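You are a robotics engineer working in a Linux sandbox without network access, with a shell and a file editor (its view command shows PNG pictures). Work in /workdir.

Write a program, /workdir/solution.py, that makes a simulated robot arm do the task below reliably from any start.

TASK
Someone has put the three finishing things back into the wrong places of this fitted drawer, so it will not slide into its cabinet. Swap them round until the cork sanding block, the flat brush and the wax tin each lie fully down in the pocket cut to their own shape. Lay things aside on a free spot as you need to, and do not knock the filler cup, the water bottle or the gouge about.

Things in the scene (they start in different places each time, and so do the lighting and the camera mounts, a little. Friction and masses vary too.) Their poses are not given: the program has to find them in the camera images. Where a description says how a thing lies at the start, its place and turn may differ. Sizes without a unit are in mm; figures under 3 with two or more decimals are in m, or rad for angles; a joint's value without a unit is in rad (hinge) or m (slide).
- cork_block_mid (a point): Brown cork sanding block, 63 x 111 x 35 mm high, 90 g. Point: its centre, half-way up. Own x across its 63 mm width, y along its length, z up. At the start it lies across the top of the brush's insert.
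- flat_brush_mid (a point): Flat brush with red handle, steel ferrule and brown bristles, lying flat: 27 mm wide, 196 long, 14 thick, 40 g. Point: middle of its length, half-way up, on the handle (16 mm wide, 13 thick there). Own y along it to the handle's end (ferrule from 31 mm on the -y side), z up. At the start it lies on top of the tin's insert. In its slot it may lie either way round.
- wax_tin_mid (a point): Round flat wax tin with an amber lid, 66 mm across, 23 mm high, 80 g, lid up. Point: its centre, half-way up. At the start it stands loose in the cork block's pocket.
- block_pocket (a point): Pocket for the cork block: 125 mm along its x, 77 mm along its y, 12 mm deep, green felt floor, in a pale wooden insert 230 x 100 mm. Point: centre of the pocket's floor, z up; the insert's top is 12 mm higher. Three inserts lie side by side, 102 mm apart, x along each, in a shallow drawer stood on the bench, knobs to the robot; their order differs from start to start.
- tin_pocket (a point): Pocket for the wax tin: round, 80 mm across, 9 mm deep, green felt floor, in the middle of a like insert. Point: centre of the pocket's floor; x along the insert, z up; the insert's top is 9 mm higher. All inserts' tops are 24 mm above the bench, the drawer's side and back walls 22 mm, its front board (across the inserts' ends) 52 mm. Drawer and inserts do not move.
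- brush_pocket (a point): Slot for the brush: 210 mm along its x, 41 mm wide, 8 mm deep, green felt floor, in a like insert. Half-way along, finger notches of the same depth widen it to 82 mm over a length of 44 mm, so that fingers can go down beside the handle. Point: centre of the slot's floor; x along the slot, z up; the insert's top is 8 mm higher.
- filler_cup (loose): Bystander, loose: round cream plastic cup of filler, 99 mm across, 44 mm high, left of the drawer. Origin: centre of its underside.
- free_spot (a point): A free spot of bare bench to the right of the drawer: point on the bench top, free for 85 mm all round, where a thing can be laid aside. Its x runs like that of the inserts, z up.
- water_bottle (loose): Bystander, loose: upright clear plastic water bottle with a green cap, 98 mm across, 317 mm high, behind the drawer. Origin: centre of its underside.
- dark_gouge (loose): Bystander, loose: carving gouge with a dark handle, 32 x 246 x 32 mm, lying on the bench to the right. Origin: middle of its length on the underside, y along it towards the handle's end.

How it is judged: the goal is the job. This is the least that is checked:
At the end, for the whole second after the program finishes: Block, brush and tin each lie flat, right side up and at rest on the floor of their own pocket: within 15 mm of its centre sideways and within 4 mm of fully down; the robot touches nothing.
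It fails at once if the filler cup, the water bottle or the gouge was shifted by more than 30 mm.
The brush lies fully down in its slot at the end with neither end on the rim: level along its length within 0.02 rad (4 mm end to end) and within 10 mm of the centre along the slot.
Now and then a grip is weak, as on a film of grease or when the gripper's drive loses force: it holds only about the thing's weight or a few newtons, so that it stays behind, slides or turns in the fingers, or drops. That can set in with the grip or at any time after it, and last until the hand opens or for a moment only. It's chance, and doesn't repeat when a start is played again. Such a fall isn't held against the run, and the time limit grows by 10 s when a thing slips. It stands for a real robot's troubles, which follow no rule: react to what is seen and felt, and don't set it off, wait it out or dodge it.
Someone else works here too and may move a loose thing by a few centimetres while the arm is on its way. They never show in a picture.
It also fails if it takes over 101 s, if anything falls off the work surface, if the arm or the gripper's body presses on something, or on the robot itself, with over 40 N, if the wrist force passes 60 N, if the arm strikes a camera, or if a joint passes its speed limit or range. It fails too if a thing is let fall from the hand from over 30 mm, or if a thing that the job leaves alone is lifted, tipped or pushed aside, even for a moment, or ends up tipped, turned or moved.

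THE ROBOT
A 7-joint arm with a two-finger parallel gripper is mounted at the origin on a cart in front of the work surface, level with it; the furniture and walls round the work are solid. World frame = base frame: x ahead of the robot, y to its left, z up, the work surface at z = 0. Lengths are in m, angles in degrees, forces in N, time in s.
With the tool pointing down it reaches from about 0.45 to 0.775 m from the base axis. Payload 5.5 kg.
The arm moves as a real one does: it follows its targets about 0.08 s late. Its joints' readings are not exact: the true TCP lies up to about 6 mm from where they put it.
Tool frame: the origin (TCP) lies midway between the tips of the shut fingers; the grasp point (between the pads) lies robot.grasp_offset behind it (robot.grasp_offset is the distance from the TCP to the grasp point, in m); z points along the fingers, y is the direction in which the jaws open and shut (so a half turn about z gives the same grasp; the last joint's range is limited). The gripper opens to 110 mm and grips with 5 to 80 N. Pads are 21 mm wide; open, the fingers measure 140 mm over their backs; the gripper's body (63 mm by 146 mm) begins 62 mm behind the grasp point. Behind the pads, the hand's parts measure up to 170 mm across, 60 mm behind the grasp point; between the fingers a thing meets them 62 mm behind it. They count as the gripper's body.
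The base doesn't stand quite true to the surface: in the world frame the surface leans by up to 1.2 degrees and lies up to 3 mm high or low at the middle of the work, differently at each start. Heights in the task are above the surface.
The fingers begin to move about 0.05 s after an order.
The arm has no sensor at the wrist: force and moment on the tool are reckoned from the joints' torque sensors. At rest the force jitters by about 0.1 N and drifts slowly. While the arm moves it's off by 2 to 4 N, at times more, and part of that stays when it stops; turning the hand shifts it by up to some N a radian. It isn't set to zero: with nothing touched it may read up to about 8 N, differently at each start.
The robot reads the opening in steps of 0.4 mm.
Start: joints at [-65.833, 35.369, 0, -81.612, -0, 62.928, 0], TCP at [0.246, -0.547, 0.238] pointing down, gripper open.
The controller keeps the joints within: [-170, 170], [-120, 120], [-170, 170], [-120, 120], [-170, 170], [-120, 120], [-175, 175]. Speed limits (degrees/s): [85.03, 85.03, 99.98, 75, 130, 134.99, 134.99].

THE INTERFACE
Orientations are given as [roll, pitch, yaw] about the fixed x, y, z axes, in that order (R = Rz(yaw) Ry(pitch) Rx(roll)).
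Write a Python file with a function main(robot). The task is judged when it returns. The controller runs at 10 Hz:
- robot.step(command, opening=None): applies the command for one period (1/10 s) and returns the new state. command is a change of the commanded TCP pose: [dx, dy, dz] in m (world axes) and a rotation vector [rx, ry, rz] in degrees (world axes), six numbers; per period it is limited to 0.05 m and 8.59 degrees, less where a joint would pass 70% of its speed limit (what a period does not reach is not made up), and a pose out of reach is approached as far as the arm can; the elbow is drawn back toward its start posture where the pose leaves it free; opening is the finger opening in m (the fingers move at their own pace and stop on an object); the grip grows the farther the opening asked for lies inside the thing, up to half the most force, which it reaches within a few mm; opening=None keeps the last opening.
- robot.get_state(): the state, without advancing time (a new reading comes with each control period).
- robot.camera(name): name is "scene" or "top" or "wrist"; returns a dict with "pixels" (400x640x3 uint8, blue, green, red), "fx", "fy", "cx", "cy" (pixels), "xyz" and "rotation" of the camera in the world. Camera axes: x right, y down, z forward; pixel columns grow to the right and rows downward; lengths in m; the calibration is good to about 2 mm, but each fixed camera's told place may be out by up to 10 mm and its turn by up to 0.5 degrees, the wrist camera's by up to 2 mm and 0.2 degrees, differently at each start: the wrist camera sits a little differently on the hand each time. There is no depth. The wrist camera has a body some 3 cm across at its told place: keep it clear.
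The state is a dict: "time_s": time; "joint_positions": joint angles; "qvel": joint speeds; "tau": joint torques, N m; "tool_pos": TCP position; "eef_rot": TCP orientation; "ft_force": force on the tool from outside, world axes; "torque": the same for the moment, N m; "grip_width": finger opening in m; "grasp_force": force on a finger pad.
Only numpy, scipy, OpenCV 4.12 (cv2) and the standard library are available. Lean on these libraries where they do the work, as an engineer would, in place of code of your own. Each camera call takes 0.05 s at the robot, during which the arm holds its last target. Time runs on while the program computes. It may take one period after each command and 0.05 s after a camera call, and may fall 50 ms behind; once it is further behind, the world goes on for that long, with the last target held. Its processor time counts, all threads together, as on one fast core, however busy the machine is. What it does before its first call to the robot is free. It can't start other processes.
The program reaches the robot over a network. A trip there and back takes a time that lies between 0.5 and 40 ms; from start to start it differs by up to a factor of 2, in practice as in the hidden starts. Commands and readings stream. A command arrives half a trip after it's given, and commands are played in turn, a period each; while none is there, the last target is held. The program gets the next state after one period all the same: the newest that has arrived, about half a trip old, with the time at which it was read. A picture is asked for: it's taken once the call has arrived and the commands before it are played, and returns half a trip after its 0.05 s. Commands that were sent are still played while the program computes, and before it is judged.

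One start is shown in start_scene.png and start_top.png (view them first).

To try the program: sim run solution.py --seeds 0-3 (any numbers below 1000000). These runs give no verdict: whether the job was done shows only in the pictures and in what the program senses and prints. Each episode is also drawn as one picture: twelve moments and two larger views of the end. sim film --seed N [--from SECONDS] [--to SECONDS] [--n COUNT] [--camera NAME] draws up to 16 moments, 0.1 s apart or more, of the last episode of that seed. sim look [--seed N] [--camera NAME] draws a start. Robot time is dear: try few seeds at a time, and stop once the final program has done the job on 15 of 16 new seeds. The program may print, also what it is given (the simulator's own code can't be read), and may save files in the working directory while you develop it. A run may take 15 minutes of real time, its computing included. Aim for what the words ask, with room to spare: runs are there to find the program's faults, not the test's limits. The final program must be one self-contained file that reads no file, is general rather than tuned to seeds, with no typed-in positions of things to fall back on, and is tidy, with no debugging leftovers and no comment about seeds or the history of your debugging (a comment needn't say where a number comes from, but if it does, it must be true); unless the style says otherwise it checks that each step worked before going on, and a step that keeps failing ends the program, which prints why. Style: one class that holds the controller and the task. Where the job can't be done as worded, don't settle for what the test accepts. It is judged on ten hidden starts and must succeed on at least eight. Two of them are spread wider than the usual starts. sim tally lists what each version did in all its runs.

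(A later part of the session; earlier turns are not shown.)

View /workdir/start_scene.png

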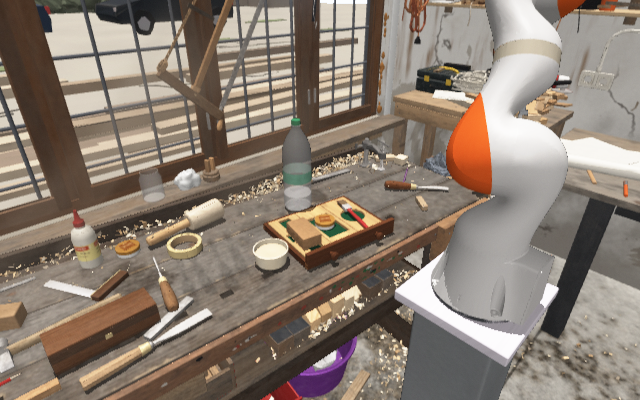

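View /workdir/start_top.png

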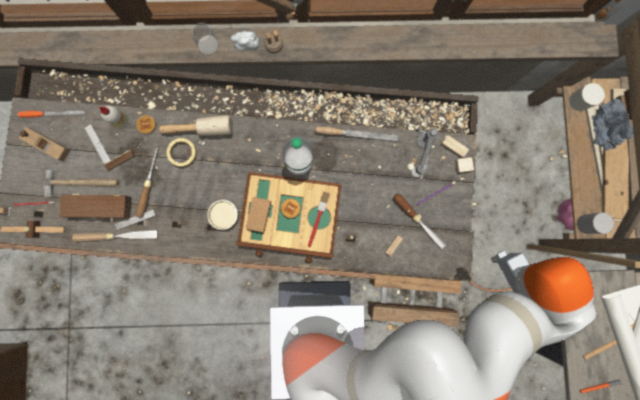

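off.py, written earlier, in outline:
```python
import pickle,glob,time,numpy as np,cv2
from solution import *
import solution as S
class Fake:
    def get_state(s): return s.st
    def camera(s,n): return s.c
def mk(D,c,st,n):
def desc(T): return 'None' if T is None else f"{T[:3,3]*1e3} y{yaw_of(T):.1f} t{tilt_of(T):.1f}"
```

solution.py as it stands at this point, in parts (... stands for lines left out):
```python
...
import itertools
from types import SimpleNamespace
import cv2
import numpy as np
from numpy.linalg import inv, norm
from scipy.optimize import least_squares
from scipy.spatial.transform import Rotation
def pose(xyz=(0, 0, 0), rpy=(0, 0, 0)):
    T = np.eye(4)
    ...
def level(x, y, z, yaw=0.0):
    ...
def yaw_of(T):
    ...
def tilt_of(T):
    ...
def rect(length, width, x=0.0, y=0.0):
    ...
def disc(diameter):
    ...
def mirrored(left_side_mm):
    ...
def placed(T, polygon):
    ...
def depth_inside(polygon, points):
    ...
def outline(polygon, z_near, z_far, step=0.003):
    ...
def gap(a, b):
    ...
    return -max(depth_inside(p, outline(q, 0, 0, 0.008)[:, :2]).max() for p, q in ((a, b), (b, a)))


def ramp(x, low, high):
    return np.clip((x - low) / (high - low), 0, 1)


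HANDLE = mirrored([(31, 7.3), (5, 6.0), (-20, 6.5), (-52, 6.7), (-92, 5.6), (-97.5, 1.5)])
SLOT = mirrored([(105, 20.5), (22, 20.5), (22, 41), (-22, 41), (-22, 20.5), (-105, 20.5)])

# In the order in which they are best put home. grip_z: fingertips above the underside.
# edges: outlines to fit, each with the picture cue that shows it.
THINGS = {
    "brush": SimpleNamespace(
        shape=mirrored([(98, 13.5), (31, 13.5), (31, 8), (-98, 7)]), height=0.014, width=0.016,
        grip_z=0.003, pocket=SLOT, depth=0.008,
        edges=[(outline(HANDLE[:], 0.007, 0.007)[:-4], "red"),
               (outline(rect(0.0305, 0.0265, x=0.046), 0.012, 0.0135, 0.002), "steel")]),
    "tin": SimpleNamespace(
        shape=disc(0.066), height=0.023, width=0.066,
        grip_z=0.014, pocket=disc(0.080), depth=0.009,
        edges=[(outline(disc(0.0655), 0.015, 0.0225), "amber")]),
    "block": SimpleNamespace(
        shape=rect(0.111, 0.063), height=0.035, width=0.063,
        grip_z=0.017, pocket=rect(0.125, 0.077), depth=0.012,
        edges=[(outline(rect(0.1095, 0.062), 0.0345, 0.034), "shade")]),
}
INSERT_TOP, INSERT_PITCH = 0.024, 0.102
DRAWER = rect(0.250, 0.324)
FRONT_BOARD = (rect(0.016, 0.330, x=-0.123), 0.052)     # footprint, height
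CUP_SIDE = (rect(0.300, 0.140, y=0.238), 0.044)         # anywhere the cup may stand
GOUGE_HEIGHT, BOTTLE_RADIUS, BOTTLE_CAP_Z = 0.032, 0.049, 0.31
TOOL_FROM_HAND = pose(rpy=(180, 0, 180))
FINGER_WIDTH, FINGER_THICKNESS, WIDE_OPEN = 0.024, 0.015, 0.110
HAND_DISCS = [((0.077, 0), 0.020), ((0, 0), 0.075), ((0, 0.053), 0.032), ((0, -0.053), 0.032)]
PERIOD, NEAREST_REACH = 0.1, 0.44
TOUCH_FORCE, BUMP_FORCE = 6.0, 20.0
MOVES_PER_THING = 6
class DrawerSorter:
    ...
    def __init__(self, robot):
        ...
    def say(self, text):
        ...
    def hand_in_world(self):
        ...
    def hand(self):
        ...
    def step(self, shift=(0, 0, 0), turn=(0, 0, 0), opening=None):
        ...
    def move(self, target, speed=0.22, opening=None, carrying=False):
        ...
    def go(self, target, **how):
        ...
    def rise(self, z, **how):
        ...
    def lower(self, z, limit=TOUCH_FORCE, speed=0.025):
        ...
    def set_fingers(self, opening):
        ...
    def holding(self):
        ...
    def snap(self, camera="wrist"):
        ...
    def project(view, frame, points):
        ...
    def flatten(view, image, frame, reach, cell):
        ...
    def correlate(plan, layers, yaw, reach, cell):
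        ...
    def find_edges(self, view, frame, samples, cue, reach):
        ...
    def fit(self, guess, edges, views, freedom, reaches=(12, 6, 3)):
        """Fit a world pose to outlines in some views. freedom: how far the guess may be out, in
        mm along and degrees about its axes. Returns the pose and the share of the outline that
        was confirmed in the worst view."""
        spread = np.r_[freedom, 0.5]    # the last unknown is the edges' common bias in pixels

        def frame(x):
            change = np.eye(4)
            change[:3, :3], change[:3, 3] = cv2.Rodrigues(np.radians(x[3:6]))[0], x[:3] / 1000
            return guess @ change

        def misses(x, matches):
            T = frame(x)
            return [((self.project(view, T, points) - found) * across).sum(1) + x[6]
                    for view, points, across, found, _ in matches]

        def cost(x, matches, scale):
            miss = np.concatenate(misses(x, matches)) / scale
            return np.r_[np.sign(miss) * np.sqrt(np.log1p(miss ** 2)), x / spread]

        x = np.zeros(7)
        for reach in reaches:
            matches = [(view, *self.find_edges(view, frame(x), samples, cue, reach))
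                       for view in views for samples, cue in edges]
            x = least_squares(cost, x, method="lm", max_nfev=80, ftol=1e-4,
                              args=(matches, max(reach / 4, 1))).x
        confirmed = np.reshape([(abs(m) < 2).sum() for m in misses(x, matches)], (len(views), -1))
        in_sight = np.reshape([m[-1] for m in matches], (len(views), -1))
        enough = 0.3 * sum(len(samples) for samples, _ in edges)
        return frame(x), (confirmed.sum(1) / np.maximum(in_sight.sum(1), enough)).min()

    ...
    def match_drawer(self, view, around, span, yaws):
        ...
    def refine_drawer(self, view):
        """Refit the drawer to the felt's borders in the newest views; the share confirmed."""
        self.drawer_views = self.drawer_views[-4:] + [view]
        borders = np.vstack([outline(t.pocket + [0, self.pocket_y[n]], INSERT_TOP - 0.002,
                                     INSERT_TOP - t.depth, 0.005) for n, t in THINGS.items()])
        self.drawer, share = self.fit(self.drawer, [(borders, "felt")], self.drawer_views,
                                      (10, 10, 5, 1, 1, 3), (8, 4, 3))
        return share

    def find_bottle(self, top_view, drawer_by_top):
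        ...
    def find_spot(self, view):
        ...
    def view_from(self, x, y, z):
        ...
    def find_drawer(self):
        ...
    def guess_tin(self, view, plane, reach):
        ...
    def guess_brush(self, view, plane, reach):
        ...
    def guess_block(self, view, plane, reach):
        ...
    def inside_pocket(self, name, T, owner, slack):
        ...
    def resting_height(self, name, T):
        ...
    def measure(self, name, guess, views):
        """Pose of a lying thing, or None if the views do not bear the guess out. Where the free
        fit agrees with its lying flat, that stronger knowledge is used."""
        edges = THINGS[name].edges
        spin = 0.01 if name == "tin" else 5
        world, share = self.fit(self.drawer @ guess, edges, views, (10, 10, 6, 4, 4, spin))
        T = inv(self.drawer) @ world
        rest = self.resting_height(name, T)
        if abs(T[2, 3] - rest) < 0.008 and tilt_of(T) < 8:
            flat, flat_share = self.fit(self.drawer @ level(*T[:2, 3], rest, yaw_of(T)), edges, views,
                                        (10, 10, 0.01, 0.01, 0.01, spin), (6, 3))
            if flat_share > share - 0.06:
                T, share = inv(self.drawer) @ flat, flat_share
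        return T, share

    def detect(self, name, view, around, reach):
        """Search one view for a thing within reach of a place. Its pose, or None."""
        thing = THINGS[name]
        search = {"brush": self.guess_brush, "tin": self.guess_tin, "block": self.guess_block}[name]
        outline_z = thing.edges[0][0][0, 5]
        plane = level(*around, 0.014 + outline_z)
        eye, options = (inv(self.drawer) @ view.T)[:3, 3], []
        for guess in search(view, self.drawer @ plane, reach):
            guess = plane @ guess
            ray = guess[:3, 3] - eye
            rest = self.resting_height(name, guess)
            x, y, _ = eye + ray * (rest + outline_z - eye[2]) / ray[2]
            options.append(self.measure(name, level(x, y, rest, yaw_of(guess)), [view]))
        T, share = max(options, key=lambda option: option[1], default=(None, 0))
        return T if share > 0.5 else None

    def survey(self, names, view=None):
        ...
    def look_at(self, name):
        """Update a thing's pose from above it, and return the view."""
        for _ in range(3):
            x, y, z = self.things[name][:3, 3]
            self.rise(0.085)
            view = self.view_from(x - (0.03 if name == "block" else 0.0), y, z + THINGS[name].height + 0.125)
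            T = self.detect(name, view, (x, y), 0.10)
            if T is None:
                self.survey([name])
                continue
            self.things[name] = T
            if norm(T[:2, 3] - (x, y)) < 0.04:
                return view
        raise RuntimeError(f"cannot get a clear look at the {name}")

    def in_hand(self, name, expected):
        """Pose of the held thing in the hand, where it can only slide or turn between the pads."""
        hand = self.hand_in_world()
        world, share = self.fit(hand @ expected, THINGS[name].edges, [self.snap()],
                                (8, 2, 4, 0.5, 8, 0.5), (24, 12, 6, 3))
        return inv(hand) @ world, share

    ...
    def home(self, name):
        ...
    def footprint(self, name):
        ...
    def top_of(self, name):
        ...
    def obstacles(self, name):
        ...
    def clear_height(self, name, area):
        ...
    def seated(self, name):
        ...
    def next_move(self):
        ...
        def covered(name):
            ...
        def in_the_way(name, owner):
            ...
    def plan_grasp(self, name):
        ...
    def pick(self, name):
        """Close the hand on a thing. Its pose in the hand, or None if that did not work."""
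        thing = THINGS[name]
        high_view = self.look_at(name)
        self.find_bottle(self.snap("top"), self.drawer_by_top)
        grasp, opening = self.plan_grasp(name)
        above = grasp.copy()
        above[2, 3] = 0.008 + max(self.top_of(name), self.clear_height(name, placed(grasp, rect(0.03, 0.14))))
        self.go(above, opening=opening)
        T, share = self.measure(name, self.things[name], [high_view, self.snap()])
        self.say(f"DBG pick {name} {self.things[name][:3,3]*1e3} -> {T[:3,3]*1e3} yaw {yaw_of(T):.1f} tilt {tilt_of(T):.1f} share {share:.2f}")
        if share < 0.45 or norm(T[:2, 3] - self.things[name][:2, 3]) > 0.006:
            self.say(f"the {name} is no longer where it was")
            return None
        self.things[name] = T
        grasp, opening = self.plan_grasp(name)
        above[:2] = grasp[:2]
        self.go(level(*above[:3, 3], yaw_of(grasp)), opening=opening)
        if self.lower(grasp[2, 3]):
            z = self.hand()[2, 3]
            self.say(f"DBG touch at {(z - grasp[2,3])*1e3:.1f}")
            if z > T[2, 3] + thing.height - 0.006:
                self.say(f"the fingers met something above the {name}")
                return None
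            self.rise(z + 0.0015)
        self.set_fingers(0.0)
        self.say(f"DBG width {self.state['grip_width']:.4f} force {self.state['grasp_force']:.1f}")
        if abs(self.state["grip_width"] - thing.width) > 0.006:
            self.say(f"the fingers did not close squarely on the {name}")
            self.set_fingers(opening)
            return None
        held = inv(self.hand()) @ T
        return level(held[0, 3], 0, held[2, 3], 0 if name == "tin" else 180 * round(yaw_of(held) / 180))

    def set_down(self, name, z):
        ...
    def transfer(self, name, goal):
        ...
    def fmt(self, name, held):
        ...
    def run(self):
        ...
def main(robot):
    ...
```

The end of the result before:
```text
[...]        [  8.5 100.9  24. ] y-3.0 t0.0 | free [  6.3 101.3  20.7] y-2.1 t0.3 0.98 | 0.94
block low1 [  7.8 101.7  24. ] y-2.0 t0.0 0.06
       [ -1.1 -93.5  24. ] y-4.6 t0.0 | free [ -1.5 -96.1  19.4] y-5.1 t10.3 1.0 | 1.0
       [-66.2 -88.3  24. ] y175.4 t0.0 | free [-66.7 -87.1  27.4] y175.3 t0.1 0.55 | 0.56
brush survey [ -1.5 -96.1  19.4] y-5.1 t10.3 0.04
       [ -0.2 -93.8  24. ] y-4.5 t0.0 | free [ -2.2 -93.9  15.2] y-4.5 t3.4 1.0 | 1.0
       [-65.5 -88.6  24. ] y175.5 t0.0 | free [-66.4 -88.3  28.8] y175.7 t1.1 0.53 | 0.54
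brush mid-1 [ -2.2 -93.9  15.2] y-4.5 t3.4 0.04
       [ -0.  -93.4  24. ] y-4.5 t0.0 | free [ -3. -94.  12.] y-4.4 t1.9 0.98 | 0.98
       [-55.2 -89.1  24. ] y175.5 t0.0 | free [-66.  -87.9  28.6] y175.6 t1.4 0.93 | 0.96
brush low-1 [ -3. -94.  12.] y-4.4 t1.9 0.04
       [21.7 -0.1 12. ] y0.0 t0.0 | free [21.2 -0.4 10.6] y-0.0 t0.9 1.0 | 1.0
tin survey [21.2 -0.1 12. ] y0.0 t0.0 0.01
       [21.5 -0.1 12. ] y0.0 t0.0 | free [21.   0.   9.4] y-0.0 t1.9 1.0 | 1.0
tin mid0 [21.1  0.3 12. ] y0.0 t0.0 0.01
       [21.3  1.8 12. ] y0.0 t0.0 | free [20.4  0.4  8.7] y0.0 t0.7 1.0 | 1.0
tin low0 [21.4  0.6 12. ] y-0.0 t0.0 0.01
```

```bash
cd /workdir; cat > cal.py <<'E'
from off import *
for f in sorted(glob.glob('d/p1*')):
    sh,_=pickle.load(open(f,'rb'))
    R=Fake();R.st=sh[0][3];D=DrawerSorter(R)
    V={(t,n):mk(D,c,s,n) for t,n,c,s in sh}
    D.drawer,_=D.match_drawer(V['start','top'],level(.56,.05,0),.34,range(-32,33,4))
    D.drawer,D.pocket_y=D.match_drawer(V['survey','wrist'],D.drawer,.048,range(-6,7,2))
    for k in ('survey','spot','mid1','mid0','mid-1','low0','low1','low-1'): s=D.refine_drawer(V[k,'wrist']);print(k,desc(D.drawer),round(s,2))
    for n,o in (('block','brush'),('brush','tin'),('tin','block')):
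        k=round(D.pocket_y[o]/.102)
        T=D.detect(n,V[f'mid{k}','wrist'],(0,k*.102),.1)
        T=level(*T[:2,3],D.resting_height(n,T),yaw_of(T))
        vs=[V[f'mid{k}','wrist'],V[f'low{k}','wrist']]
        W,s=D.fit(D.drawer@T,THINGS[n].edges,vs,(10,10,.01,.01,.01,5))
        for E,cue in THINGS[n].edges:
          for v in vs:
            P,a,fo,_=D.find_edges(v,W,E,cue,4)
            dep=((inv(v.T)@W)@np.c_[P,np.ones(len(P))].T)[2]
            m=((fo-D.project(v,W,P))*a).sum(1)*dep/447*1e3
            N=np.array([E[np.argmin(norm(E[:,:2]-p[:2],axis=1)),2:4] for p in P])
            out=[np.median(m[(N@d)>.8]) if ((N@d)>.8).any() else np.nan for d in ((1,0),(-1,0),(0,1),(0,-1))]
            print('  ',n,cue,'outward miss mm +x -x +y -y',np.round(out,2).tolist())
            if cue=='red': print('      ',[round(float(np.median(m[(abs(P[:,0]-x)<.008)&(abs(N[:,1])>.8)])),2) for x in (.025,.01,-.005,-.02,-.04,-.06,-.08) if ((abs(P[:,0]-x)<.008)&(abs(N[:,1])>.8)).any()])
E
OMP_NUM_THREADS=1 python3 cal.py
```

```text
survey [480.2  15.2  -0.1] y-11.7 t0.9 0.74
spot [480.7  15.2   0.5] y-11.6 t0.5 0.61
mid1 [480.2  15.3   0.3] y-11.5 t0.4 0.51
mid0 [480.1  15.2   0.1] y-11.5 t0.5 0.49
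mid-1 [480.3  15.2  -0. ] y-11.5 t0.5 0.5
low0 [480.2  15.1  -0.2] y-11.5 t0.5 0.49
low1 [479.9  15.2  -0.6] y-11.6 t0.7 0.67
low-1 [480.1  15.2  -0.5] y-11.6 t0.7 0.57
   block shade outward miss mm +x -x +y -y [-0.28, -0.34, -0.27, -0.2]
   block shade outward miss mm +x -x +y -y [-0.37, -0.44, -0.37, -0.42]
   brush red outward miss mm +x -x +y -y [nan, 1.03, -0.02, -0.17]
       [-0.34, -0.49, 0.04, 0.15, 0.14, -0.18, -0.15]
   brush red outward miss mm +x -x +y -y [nan, nan, -0.07, 0.09]
       [-0.27, -0.41, 0.01, 0.09, 0.21, -0.03]
   brush steel outward miss mm +x -x +y -y [-0.28, -1.2, -0.17, -0.32]
   brush steel outward miss mm +x -x +y -y [-0.52, -1.3, -0.4, -0.34]
   tin amber outward miss mm +x -x +y -y [-0.75, -0.38, -0.53, -0.5]
   tin amber outward miss mm +x -x +y -y [-0.39, -0.52, -0.53, -0.5]
survey [513.8 229.2  -3.8] y9.7 t1.3 0.72
spot [514.5 229.5  -2.2] y9.8 t1.3 0.54
mid1 [514.  229.5  -2.7] y9.8 t1.2 0.49
mid0 [513.9 229.3  -3.1] y9.7 t1.2 0.47
mid-1 [513.9 229.3  -3.4] y9.8 t1.2 0.46
low0 [513.9 229.2  -3.7] y9.8 t1.3 0.44
low1 [513.7 229.   -3.9] y9.7 t1.2 0.55
low-1 [513.9 229.1  -3.9] y9.8 t1.0 0.51
   block shade outward miss mm +x -x +y -y [-0.24, -0.3, -0.26, -0.03]
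   block shade outward miss mm +x -x +y -y [-0.23, -0.27, -0.22, -0.39]
   brush red outward miss mm +x -x +y -y [nan, 0.25, -0.29, -0.22]
       [-0.58, -0.63, -0.26, -0.23, -0.05, -0.35, -0.18]
   brush red outward miss mm +x -x +y -y [nan, nan, -0.01, -0.08]
       [-0.39, -0.45, -0.08, 0.04, 0.23, -0.06, -0.01]
   brush steel outward miss mm +x -x +y -y [-0.52, -1.25, -0.67, -0.79]
   brush steel outward miss mm +x -x +y -y [-0.46, -1.32, -0.51, -0.9]
   tin amber outward miss mm +x -x +y -y [-0.63, -0.36, -0.35, -0.24]
   tin amber outward miss mm +x -x +y -y [-0.47, -0.5, -0.35, -0.42]
survey [529.6 104.6  -3.1] y-10.1 t0.8 0.75
spot [530.  104.5  -2.8] y-10.0 t0.9 0.71
mid1 [529.3 104.7  -3.4] y-10.0 t0.8 0.52
mid0 [529.3 104.8  -3.4] y-10.0 t0.8 0.52
mid-1 [529.6 104.8  -3.3] y-10.0 t0.9 0.63
low0 [529.4 105.   -3.5] y-10.0 t0.9 0.62
low1 [529.2 105.1  -3.7] y-10.0 t0.9 0.52
low-1 [529.5 105.1  -3.7] y-10.0 t0.9 0.41
   block shade outward miss mm +x -x +y -y [-0.29, -0.54, -0.5, -0.53]
   block shade outward miss mm +x -x +y -y [-0.57, -0.6, -0.43, -0.41]
   brush red outward miss mm +x -x +y -y [nan, -0.54, -0.24, 0.1]
       [-0.29, -0.41, 0.01, 0.1, 0.14, -0.18, -0.1]
   brush red outward miss mm +x -x +y -y [nan, nan, 0.16, -0.17]
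       [-0.24, -0.47, -0.01, 0.2, 0.17, -0.1, -0.04]
   brush steel outward miss mm +x -x +y -y [-0.39, -1.19, -0.61, -0.33]
   brush steel outward miss mm +x -x +y -y [-0.53, -1.26, -0.32, -0.73]
   tin amber outward miss mm +x -x +y -y [-0.55, -0.33, -0.35, -0.29]
   tin amber outward miss mm +x -x +y -y [-0.43, -0.45, -0.29, -0.5]
```

```bash
cd /workdir; python3 - <<'E'
s=open('solution.py').read()
def rep(a,b):
    global s
    assert s.count(a)==1,(a,s.count(a)); s=s.replace(a,b)
rep("[(31, 7.3), (5, 6.0), (-20, 6.5), (-52, 6.7), (-92, 5.6), (-97.5, 1.5)]","[(31, 7.0), (10, 5.7), (-5, 6.0), (-20, 6.6), (-45, 6.8), (-92, 5.5), (-97.5, 1.5)]")
rep('''[(outline(HANDLE[:], 0.007, 0.007)[:-4], "red"),
               (outline(rect(0.0305, 0.0265, x=0.046), 0.012, 0.0135, 0.002), "steel")]''','''[(np.array([s for s in outline(HANDLE, 0.007, 0.007) if s[2] < 0.9]), "red"),
               (outline(rect(0.0288, 0.0255, x=0.0464), 0.012, 0.0135, 0.002), "steel")]''')
rep("disc(0.0655)","disc(0.0646)"); rep("rect(0.1095, 0.062)","rect(0.1088, 0.0613)")
rep('''        mm along and degrees about its axes. Returns the pose and the share of the outline that
        was confirmed in the worst view."""''','''        mm along and degrees about its axes. Returns the pose, the share of the outline in sight
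        that was confirmed in the worst view, and the amount confirmed in all."""''')
rep("(abs(m) < 2).sum() for m in misses(x, matches)], (len(views), -1))","np.exp(-(m / 2) ** 2).sum() for m in misses(x, matches)], (len(views), -1))")
rep("enough)).min()","enough)).min(), confirmed.sum()")
rep("self.drawer, share = self.fit(","self.drawer, share, _ = self.fit(")
rep("world, share = self.fit(hand","world, share, _ = self.fit(hand")
a=s.index('        """Pose of a lying thing'); b=s.index("    def detect(")
s=s[:a]+'''        """Fit a lying thing as fit() does. It is taken to lie flat on whatever is under it,
        unless a free pose explains the views clearly better."""
        edges, spin = THINGS[name].edges, 0.01 if name == "tin" else 5
        best = self.fit(self.drawer @ guess, edges, views, (10, 10, 6, 4, 4, spin))
        free = inv(self.drawer) @ best[0]
        flat = level(*free[:2, 3], self.resting_height(name, free), yaw_of(free))
        flat = self.fit(self.drawer @ flat, edges, views, (10, 10, 0.01, 0.01, 0.01, spin), (8, 4, 3))
        self.dbg = f"free {free[:3,3]*1e3} tilt {tilt_of(free):.1f} share {best[1]:.2f} flat {flat[1]:.2f} ratio {flat[2]/(best[2]+1e-9):.2f}"
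        if flat[2] > 0.88 * best[2]:
            best = flat
        return inv(self.drawer) @ best[0], *best[1:]

'''+s[b:]
rep("T, share = max(options, key=lambda option: option[1], default=(None, 0))","T, share, _ = max(options, key=lambda option: option[2], default=(None, 0, 0))")
rep("T, share = self.measure(","T, share, _ = self.measure(")
rep('share {share:.2f}")','{self.dbg}")')
rep('''            view = self.view_from(x - (0.03 if name == "block" else 0.0), y, z + THINGS[name].height + 0.125)''','''            dx, dy = THINGS[name].view_shift
            view = self.view_from(x + dx, y + dy * (-1 if y > 0.05 else 1), z + THINGS[name].height + 0.125)''')
rep("pocket=SLOT, depth=0.008,","pocket=SLOT, depth=0.008, view_shift=(0.0, 0.04),")
rep("depth=0.009,","depth=0.009, view_shift=(-0.02, 0.0),")
rep("depth=0.012,","depth=0.012, view_shift=(-0.03, 0.0),")
rep("# edges: outlines","# view_shift: where the hand hovers for a good look, so that a second look from straight above\n# gives parallax. edges: outlines")
open('solution.py','w').write(s)
E
cat > wrap.py <<'E'

# ---- development recorder
import pickle as _pk
_main=main
class _Rec:
    def __init__(s,r): s.r=r; s.shots=[]; s.log=[]; s.st=r.get_state(); s.grasp_offset=r.grasp_offset; s.op=None
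    def get_state(s): return s.r.get_state()
    def step(s,c,o=None):
        if o is not None: s.op=o
        s.st=s.r.step(c,_inject(s,c,s.op)); s.log.append((np.array(c),s.op,s.st)); return s.st
    def camera(s,n):
        c=s.r.camera(n); s.shots.append((n,c,s.st,_D[0].drawer.copy(),dict(_D[0].pocket_y),{k:v.copy() for k,v in _D[0].things.items()})); return c
def _inject(s,c,o): return o
_D=[None]
_init=DrawerSorter.__init__
def _i(self,r): _D[0]=self; _init(self,r)
DrawerSorter.__init__=_i
def main(robot):
    np.set_printoptions(precision=1,suppress=True,linewidth=200)
    r=_Rec(robot)
    try: _main(r)
    finally:
        tag=f"{abs(r.shots[0][1]['pixels'].astype(int).sum())%100000}"
        print('rec',tag); _pk.dump((r.shots,r.log),open(f'd/r_{tag}.pkl','wb'))
E
cat solution.py wrap.py > dev.py; sim run dev.py --seeds 0
```

```text
seed 0: ran (48.46 s, 0.47 s of it while the program computed)
  peaks (forces smoothed over 0.04 s; joint_speed as a share of its limit): {'wrist_N': 52.31, 'joint_speed': 0.55}
  printed:
      3.1 s  DBG bottle [0.2 0. ] spot [ 0.  -0.2] {'tin': 0.102, 'block': 0, 'brush': -0.102} [0.5 0.  0. ]
      3.1 s  moving the block aside
      5.5 s  DBG pick block [   2.2 -104.2   24. ] -> [   2.2 -104.    24. ] yaw -6.0 tilt 0.0 free [   1.9 -102.9   22.4] tilt 2.3 share 0.86 flat 0.81 ratio 0.95
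      7.9 s  DBG width 0.0625 force 40.0
      7.9 s  DBG held0 [-0.9 -2.2  2.6] [0.1 1.7 0.2] 0.58 w 0.0625 f 40.0
      8.5 s  DBG held1 [-1.4 -1.3 -1.7] [0.1 1.2 0. ] 0.76 w 0.0625 f 40.0
      9.8 s  DBG held2 [-1.3 -1.5 -2.8] [0.1 0.9 0.1] 0.82 w 0.0625 f 40.0
     11.9 s  DBG down True at -0.5
     14.0 s  DBG placed block [-0.3 -1.5 -0. ] yaw -0.1 tilt 0.0
     14.0 s  moving the brush to its pocket
     16.6 s  DBG pick brush [-12.7 104.2  24. ] -> [-12.9 104.5  24. ] yaw 2.6 tilt 0.0 free [-13.3 104.6  22.2] tilt 0.6 share 0.94 flat 0.91 ratio 0.97
     18.9 s  DBG width 0.0141 force 40.0
     18.9 s  DBG held0 [-0.3 -1.3 -2.9] [ 0.  -0.9  0.2] 0.96 w 0.0141 f 40.0
     19.8 s  DBG held1 [ 0.2 -1.2 -3.2] [-0.1 -2.1  0.2] 0.94 w 0.0141 f 40.0
     21.3 s  DBG held2 [-0.2 -1.2 -2.7] [-0.1 -0.9  0.2] 0.96 w 0.0141 f 40.0
     23.6 s  DBG down True at -0.3
     25.7 s  DBG placed brush [-0.3 -0.8 -0. ] yaw 0.3 tilt 0.0
     25.7 s  moving the tin to its pocket
     27.7 s  DBG pick tin [-5.6  3.4 12. ] -> [-5.   3.5 12. ] yaw -0.0 tilt 0.0 free [-6.2  3.7  9.8] tilt 1.2 share 0.96 flat 0.87 ratio 0.93
     29.8 s  DBG width 0.0636 force 40.0
     29.8 s  DBG held0 [-0.6 -1.1 -1.4] [0.2 0.6 0. ] 0.98 w 0.0636 f 40.0
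     30.5 s  DBG held1 [-0.2 -1.1 -1.4] [ 0.2 -0.2  0. ] 0.98 w 0.0636 f 40.0
     31.5 s  DBG held2 [-0.6 -1.1 -1.9] [0.3 0.4 0. ] 0.98 w 0.0636 f 40.0
     32.9 s  DBG down True at 0.2
     34.9 s  DBG placed tin [-0.6 -1.3 -0. ] yaw -0.0 tilt 0.0
     34.9 s  moving the block to its pocket
     37.7 s  DBG pick block [   1.2 -251.5   -0. ] -> [   0.3 -250.3   -4. ] yaw 0.0 tilt 2.1 free [   0.3 -250.3   -4. ] tilt 2.1 share 0.85 flat 0.63 ratio 0.86
     40.4 s  DBG width 0.0625 force 40.0
     40.4 s  DBG held0 [-0.4 -1.3  0.3] [0.1 0.9 0. ] 0.76 w 0.0625 f 40.0
     41.2 s  DBG held1 [-0.3 -1.5  0.1] [0.1 0.8 0.1] 0.78 w 0.0625 f 40.0
     43.0 s  DBG held2 [-0.2 -1.3  0.9] [0.1 1.  0.1] 0.82 w 0.0625 f 40.0
     45.0 s  DBG down True at -3.0
     47.0 s  DBG placed block [ 0.8 -1.5  0. ] yaw -0.0 tilt 0.0
     47.0 s  all three things lie in their pockets
    rec 55603
seed 0 drawn, picture: /workdir/pics/film_5_0.png
1 run
```

View /workdir/pics/film_5_0.png

```bash
cd /workdir; cat > lg.py <<'E'
import pickle,sys,numpy as np
np.set_printoptions(precision=1,suppress=True,linewidth=200)
sh,log=pickle.load(open(f'd/r_{sys.argv[1]}.pkl','rb'))
R=[tuple(map(float,a.split('-'))) for a in sys.argv[2:]]
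cz=sh[0][2]['tool_pos'][2]
for c,o,s in log:
    cz+=c[2]
    if any(a<=s['time_s']<=b for a,b in R): print(f"{s['time_s']:.2f} dz {c[2]*1e3:5.1f} cmd {cz*1e3:6.1f} z {s['tool_pos'][2]*1e3:6.2f}",s['ft_force'],o,f"w {s['grip_width']*1e3:.1f} f {s['grasp_force']:.1f}")
E
python3 lg.py 55603 7.2-8.6 10.9-12.5 22.9-24 32.3-33.3 44.4-45.4
```

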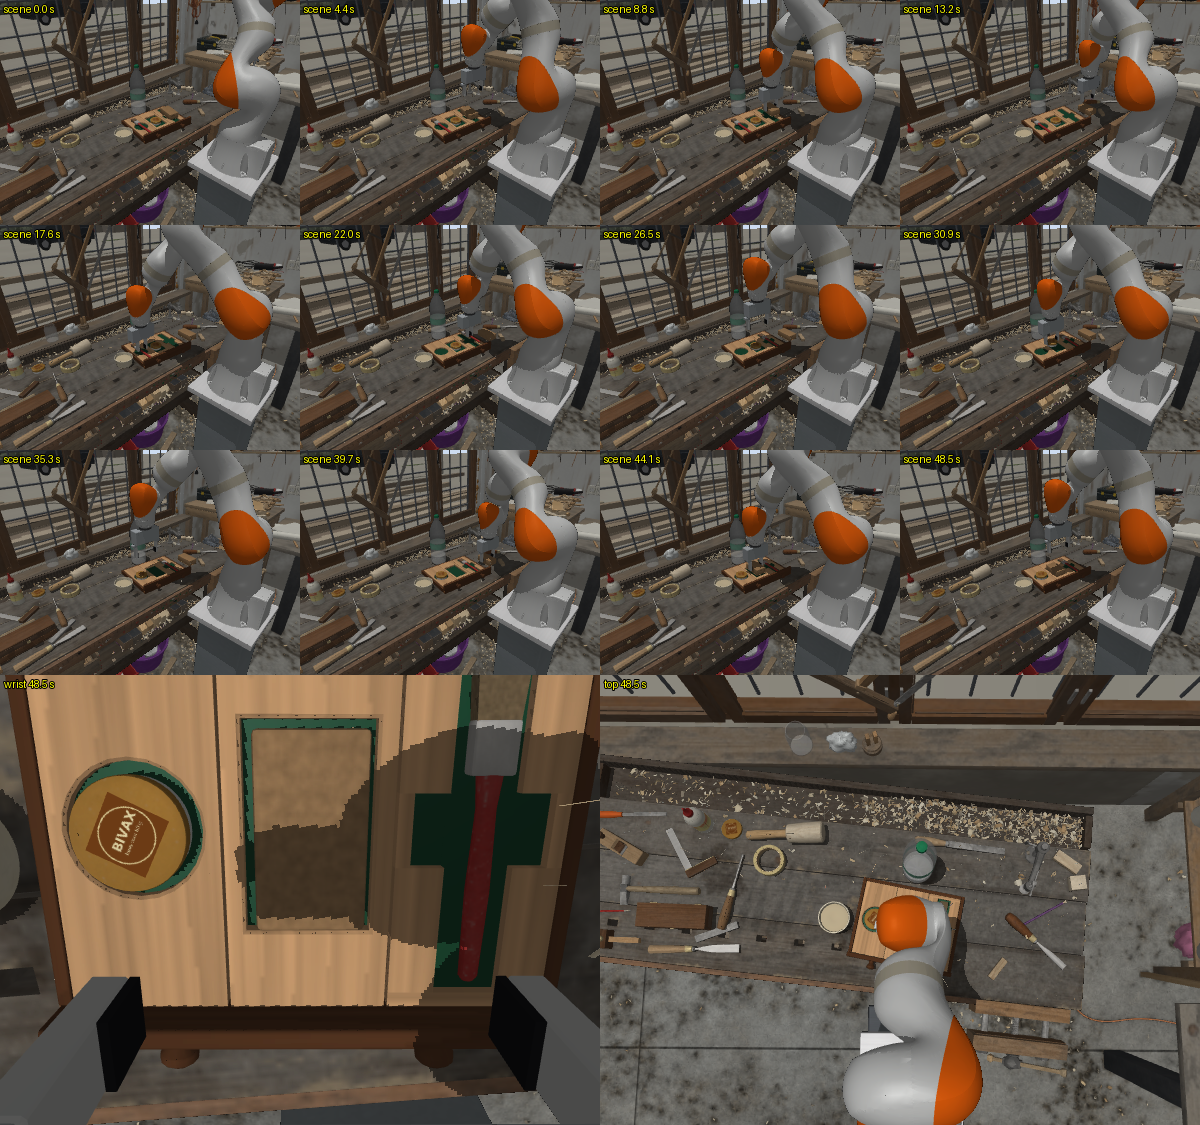

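```text
7.28 dz  -1.0 cmd   41.3 z  42.03 [-4.7  0.9 -1.7] 0.083 w 82.9 f 0.0
7.38 dz  -0.6 cmd   40.7 z  41.17 [-5.5 -0.4 -1.5] 0.083 w 82.9 f 0.0
7.47 dz  -0.0 cmd   40.7 z  40.77 [-4.7 -1.1 -2.4] 0.083 w 82.9 f 0.0
7.58 dz  -0.0 cmd   40.7 z  40.74 [-4.6 -0.7 -2. ] 0.083 w 82.9 f 0.0
7.67 dz   0.0 cmd   40.7 z  40.75 [-4.5 -0.6 -2.1] 0.0 w 74.0 f 0.0
7.78 dz   0.0 cmd   40.7 z  40.75 [-4.4 -0.4 -2.4] 0.0 w 62.5 f 40.0
7.88 dz   0.0 cmd   40.7 z  40.75 [-4.3 -0.4 -2.5] 0.0 w 62.5 f 40.0
8.03 dz   2.9 cmd   43.7 z  41.74 [-5.   0.5 -3.6] 0.0 w 62.5 f 40.0
8.12 dz   7.1 cmd   50.7 z  45.96 [-6.1  0.8 -4.6] 0.0 w 62.5 f 40.0
8.22 dz   7.1 cmd   57.8 z  52.88 [-7.5  0.2 -3.8] 0.0 w 62.5 f 40.0
8.32 dz   2.9 cmd   60.7 z  58.55 [-6.3 -1.5 -2.4] 0.0 w 62.5 f 40.0
8.43 dz   0.0 cmd   60.7 z  60.66 [-6.9 -0.  -4.1] 0.0 w 62.5 f 40.0
8.53 dz   0.0 cmd   60.7 z  60.76 [-6.3 -0.1 -4.7] 0.0 w 62.5 f 40.0
10.93 dz  -2.5 cmd   31.9 z  33.63 [-7.3 -0.3 -2.9] 0.0 w 62.5 f 40.0
11.03 dz  -2.5 cmd   29.4 z  31.13 [-6.2 -0.9 -2.8] 0.0 w 62.5 f 40.0
11.12 dz  -2.5 cmd   26.9 z  28.63 [-7.5 -1.3 -2.6] 0.0 w 62.5 f 40.0
11.22 dz  -2.5 cmd   24.4 z  26.13 [-7.3 -0.9 -2.8] 0.0 w 62.5 f 40.0
11.32 dz  -2.5 cmd   21.9 z  23.63 [-8.  -1.4 -3.6] 0.0 w 62.5 f 40.0
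11.43 dz  -2.5 cmd   19.4 z  21.13 [-6.4 -0.7 -3. ] 0.0 w 62.5 f 40.0
11.53 dz  -2.0 cmd   17.4 z  18.80 [-6.7  0.3 -1.9] 0.0 w 62.5 f 40.0
11.62 dz  -1.5 cmd   15.9 z  16.95 [-7.1  0.2 -1.5] 0.0 w 62.5 f 40.0
11.72 dz  -1.1 cmd   14.8 z  15.56 [-5.2 -0.5 -1.8] 0.0 w 62.5 f 40.0
11.82 dz  -1.0 cmd   13.8 z  14.87 [-15.    3.4  45.8] 0.0 w 62.5 f 40.0
11.93 dz   1.1 cmd   14.9 z  14.92 [-13.3   3.1  32.3] 0.0 w 62.5 f 40.0
12.03 dz   0.0 cmd   14.9 z  14.99 [-5.7 -1.4 -2.5] 0.073 w 68.5 f 0.0
12.12 dz   0.0 cmd   14.9 z  14.89 [-5.3 -1.1 -2.2] 0.073 w 72.5 f 0.0
12.22 dz   0.0 cmd   14.9 z  14.87 [-5.5 -0.9 -2.3] 0.073 w 72.9 f 0.0
12.32 dz   3.4 cmd   18.3 z  16.03 [-6.8  0.9 -2.6] 0.073 w 72.9 f 0.0
12.43 dz   9.5 cmd   27.8 z  21.37 [-5.7 -0.9 -5.6] 0.073 w 72.9 f 0.0
22.98 dz  -2.5 cmd   26.8 z  28.54 [-6.9 -1.6 -0.4] 0.0 w 14.1 f 40.0
23.08 dz  -2.5 cmd   24.3 z  26.04 [-5.8 -2.4 -0.7] 0.0 w 14.1 f 40.0
23.18 dz  -2.4 cmd   21.9 z  23.58 [-7.9  0.4 -2.9] 0.0 w 14.1 f 40.0
23.28 dz  -1.8 cmd   20.2 z  21.40 [-7.6 -0.1 -2.3] 0.0 w 14.1 f 40.0
23.38 dz  -1.3 cmd   18.8 z  19.74 [-7.2 -0.4 -1.8] 0.0 w 14.1 f 40.0
23.48 dz  -1.0 cmd   17.8 z  18.53 [-10.7   1.   20.4] 0.0 w 14.1 f 40.0
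23.58 dz   0.7 cmd   18.5 z  18.48 [-10.9  -0.1  19.3] 0.0 w 14.1 f 40.0
23.68 dz   0.0 cmd   18.5 z  18.59 [-7.5 -1.1 -0.7] 0.026000000000000002 w 20.7 f 0.0
23.78 dz   0.0 cmd   18.5 z  18.54 [-7.1 -1.4 -1.1] 0.026000000000000002 w 25.5 f 0.0
23.88 dz   0.0 cmd   18.5 z  18.54 [-7.1 -1.4 -1.2] 0.026000000000000002 w 25.9 f 0.0
23.98 dz   3.3 cmd   21.8 z  19.66 [-6.6 -0.8 -3.7] 0.026000000000000002 w 25.9 f 0.0
32.34 dz  -2.5 cmd   38.8 z  40.47 [-7.5  0.6 -1.7] 0.0 w 63.6 f 40.0
32.44 dz  -2.5 cmd   36.3 z  37.97 [-6.4 -0.3 -3.1] 0.0 w 63.6 f 40.0
32.54 dz  -2.5 cmd   33.8 z  35.47 [-6.5 -1.8 -2. ] 0.0 w 63.6 f 40.0
32.64 dz  -2.0 cmd   31.8 z  33.14 [-6.7 -2.5 -0.8] 0.0 w 63.6 f 40.0
32.74 dz  -1.5 cmd   30.3 z  31.29 [-6.8  0.8 -0.4] 0.0 w 63.6 f 40.0
32.84 dz  -1.1 cmd   29.1 z  29.97 [-14.3  -1.3  26. ] 0.0 w 63.6 f 40.2
32.94 dz   0.8 cmd   30.0 z  29.96 [-14.7  -1.8  21. ] 0.0 w 63.6 f 40.1
33.04 dz   0.0 cmd   30.0 z  30.04 [-8.7 -0.2  0.5] 0.076 w 70.7 f 0.0
33.14 dz   0.0 cmd   30.0 z  29.98 [-8.3  0.   0.6] 0.076 w 75.5 f 0.0
33.24 dz   0.0 cmd   30.0 z  29.97 [-8.2 -0.2  0.7] 0.076 w 75.8 f 0.0
44.40 dz  -1.6 cmd   30.4 z  31.47 [-7.7 -1.1 -1.9] 0.0 w 62.5 f 40.0
44.50 dz  -1.2 cmd   29.2 z  29.99 [-6.4 -0.4 -2.8] 0.0 w 62.5 f 40.0
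44.60 dz  -1.0 cmd   28.2 z  28.85 [-7.  -0.9 -0.7] 0.0 w 62.5 f 40.0
44.70 dz  -1.0 cmd   27.2 z  27.84 [-7.7  0.4 -1.3] 0.0 w 62.5 f 40.0
44.80 dz  -1.0 cmd   26.2 z  26.85 [-8.2 -0.5  2.1] 0.0 w 62.5 f 40.0
44.90 dz  -0.6 cmd   25.6 z  26.50 [-18.2  -0.2  48.3] 0.0 w 62.5 f 40.0
45.00 dz   0.9 cmd   26.5 z  26.59 [-15.7  -0.5  31.1] 0.0 w 62.5 f 40.0
45.10 dz   0.0 cmd   26.5 z  26.62 [-7.1 -1.8 -2.1] 0.073 w 68.5 f 0.0
45.20 dz   0.0 cmd   26.5 z  26.52 [-6.7 -2.  -2.2] 0.073 w 72.5 f 0.0
45.30 dz   0.0 cmd   26.5 z  26.50 [-6.7 -2.  -2.3] 0.073 w 72.9 f 0.0
45.40 dz   4.0 cmd   30.5 z  27.85 [-7.6 -2.1 -2. ] 0.073 w 72.9 f 0.0
```

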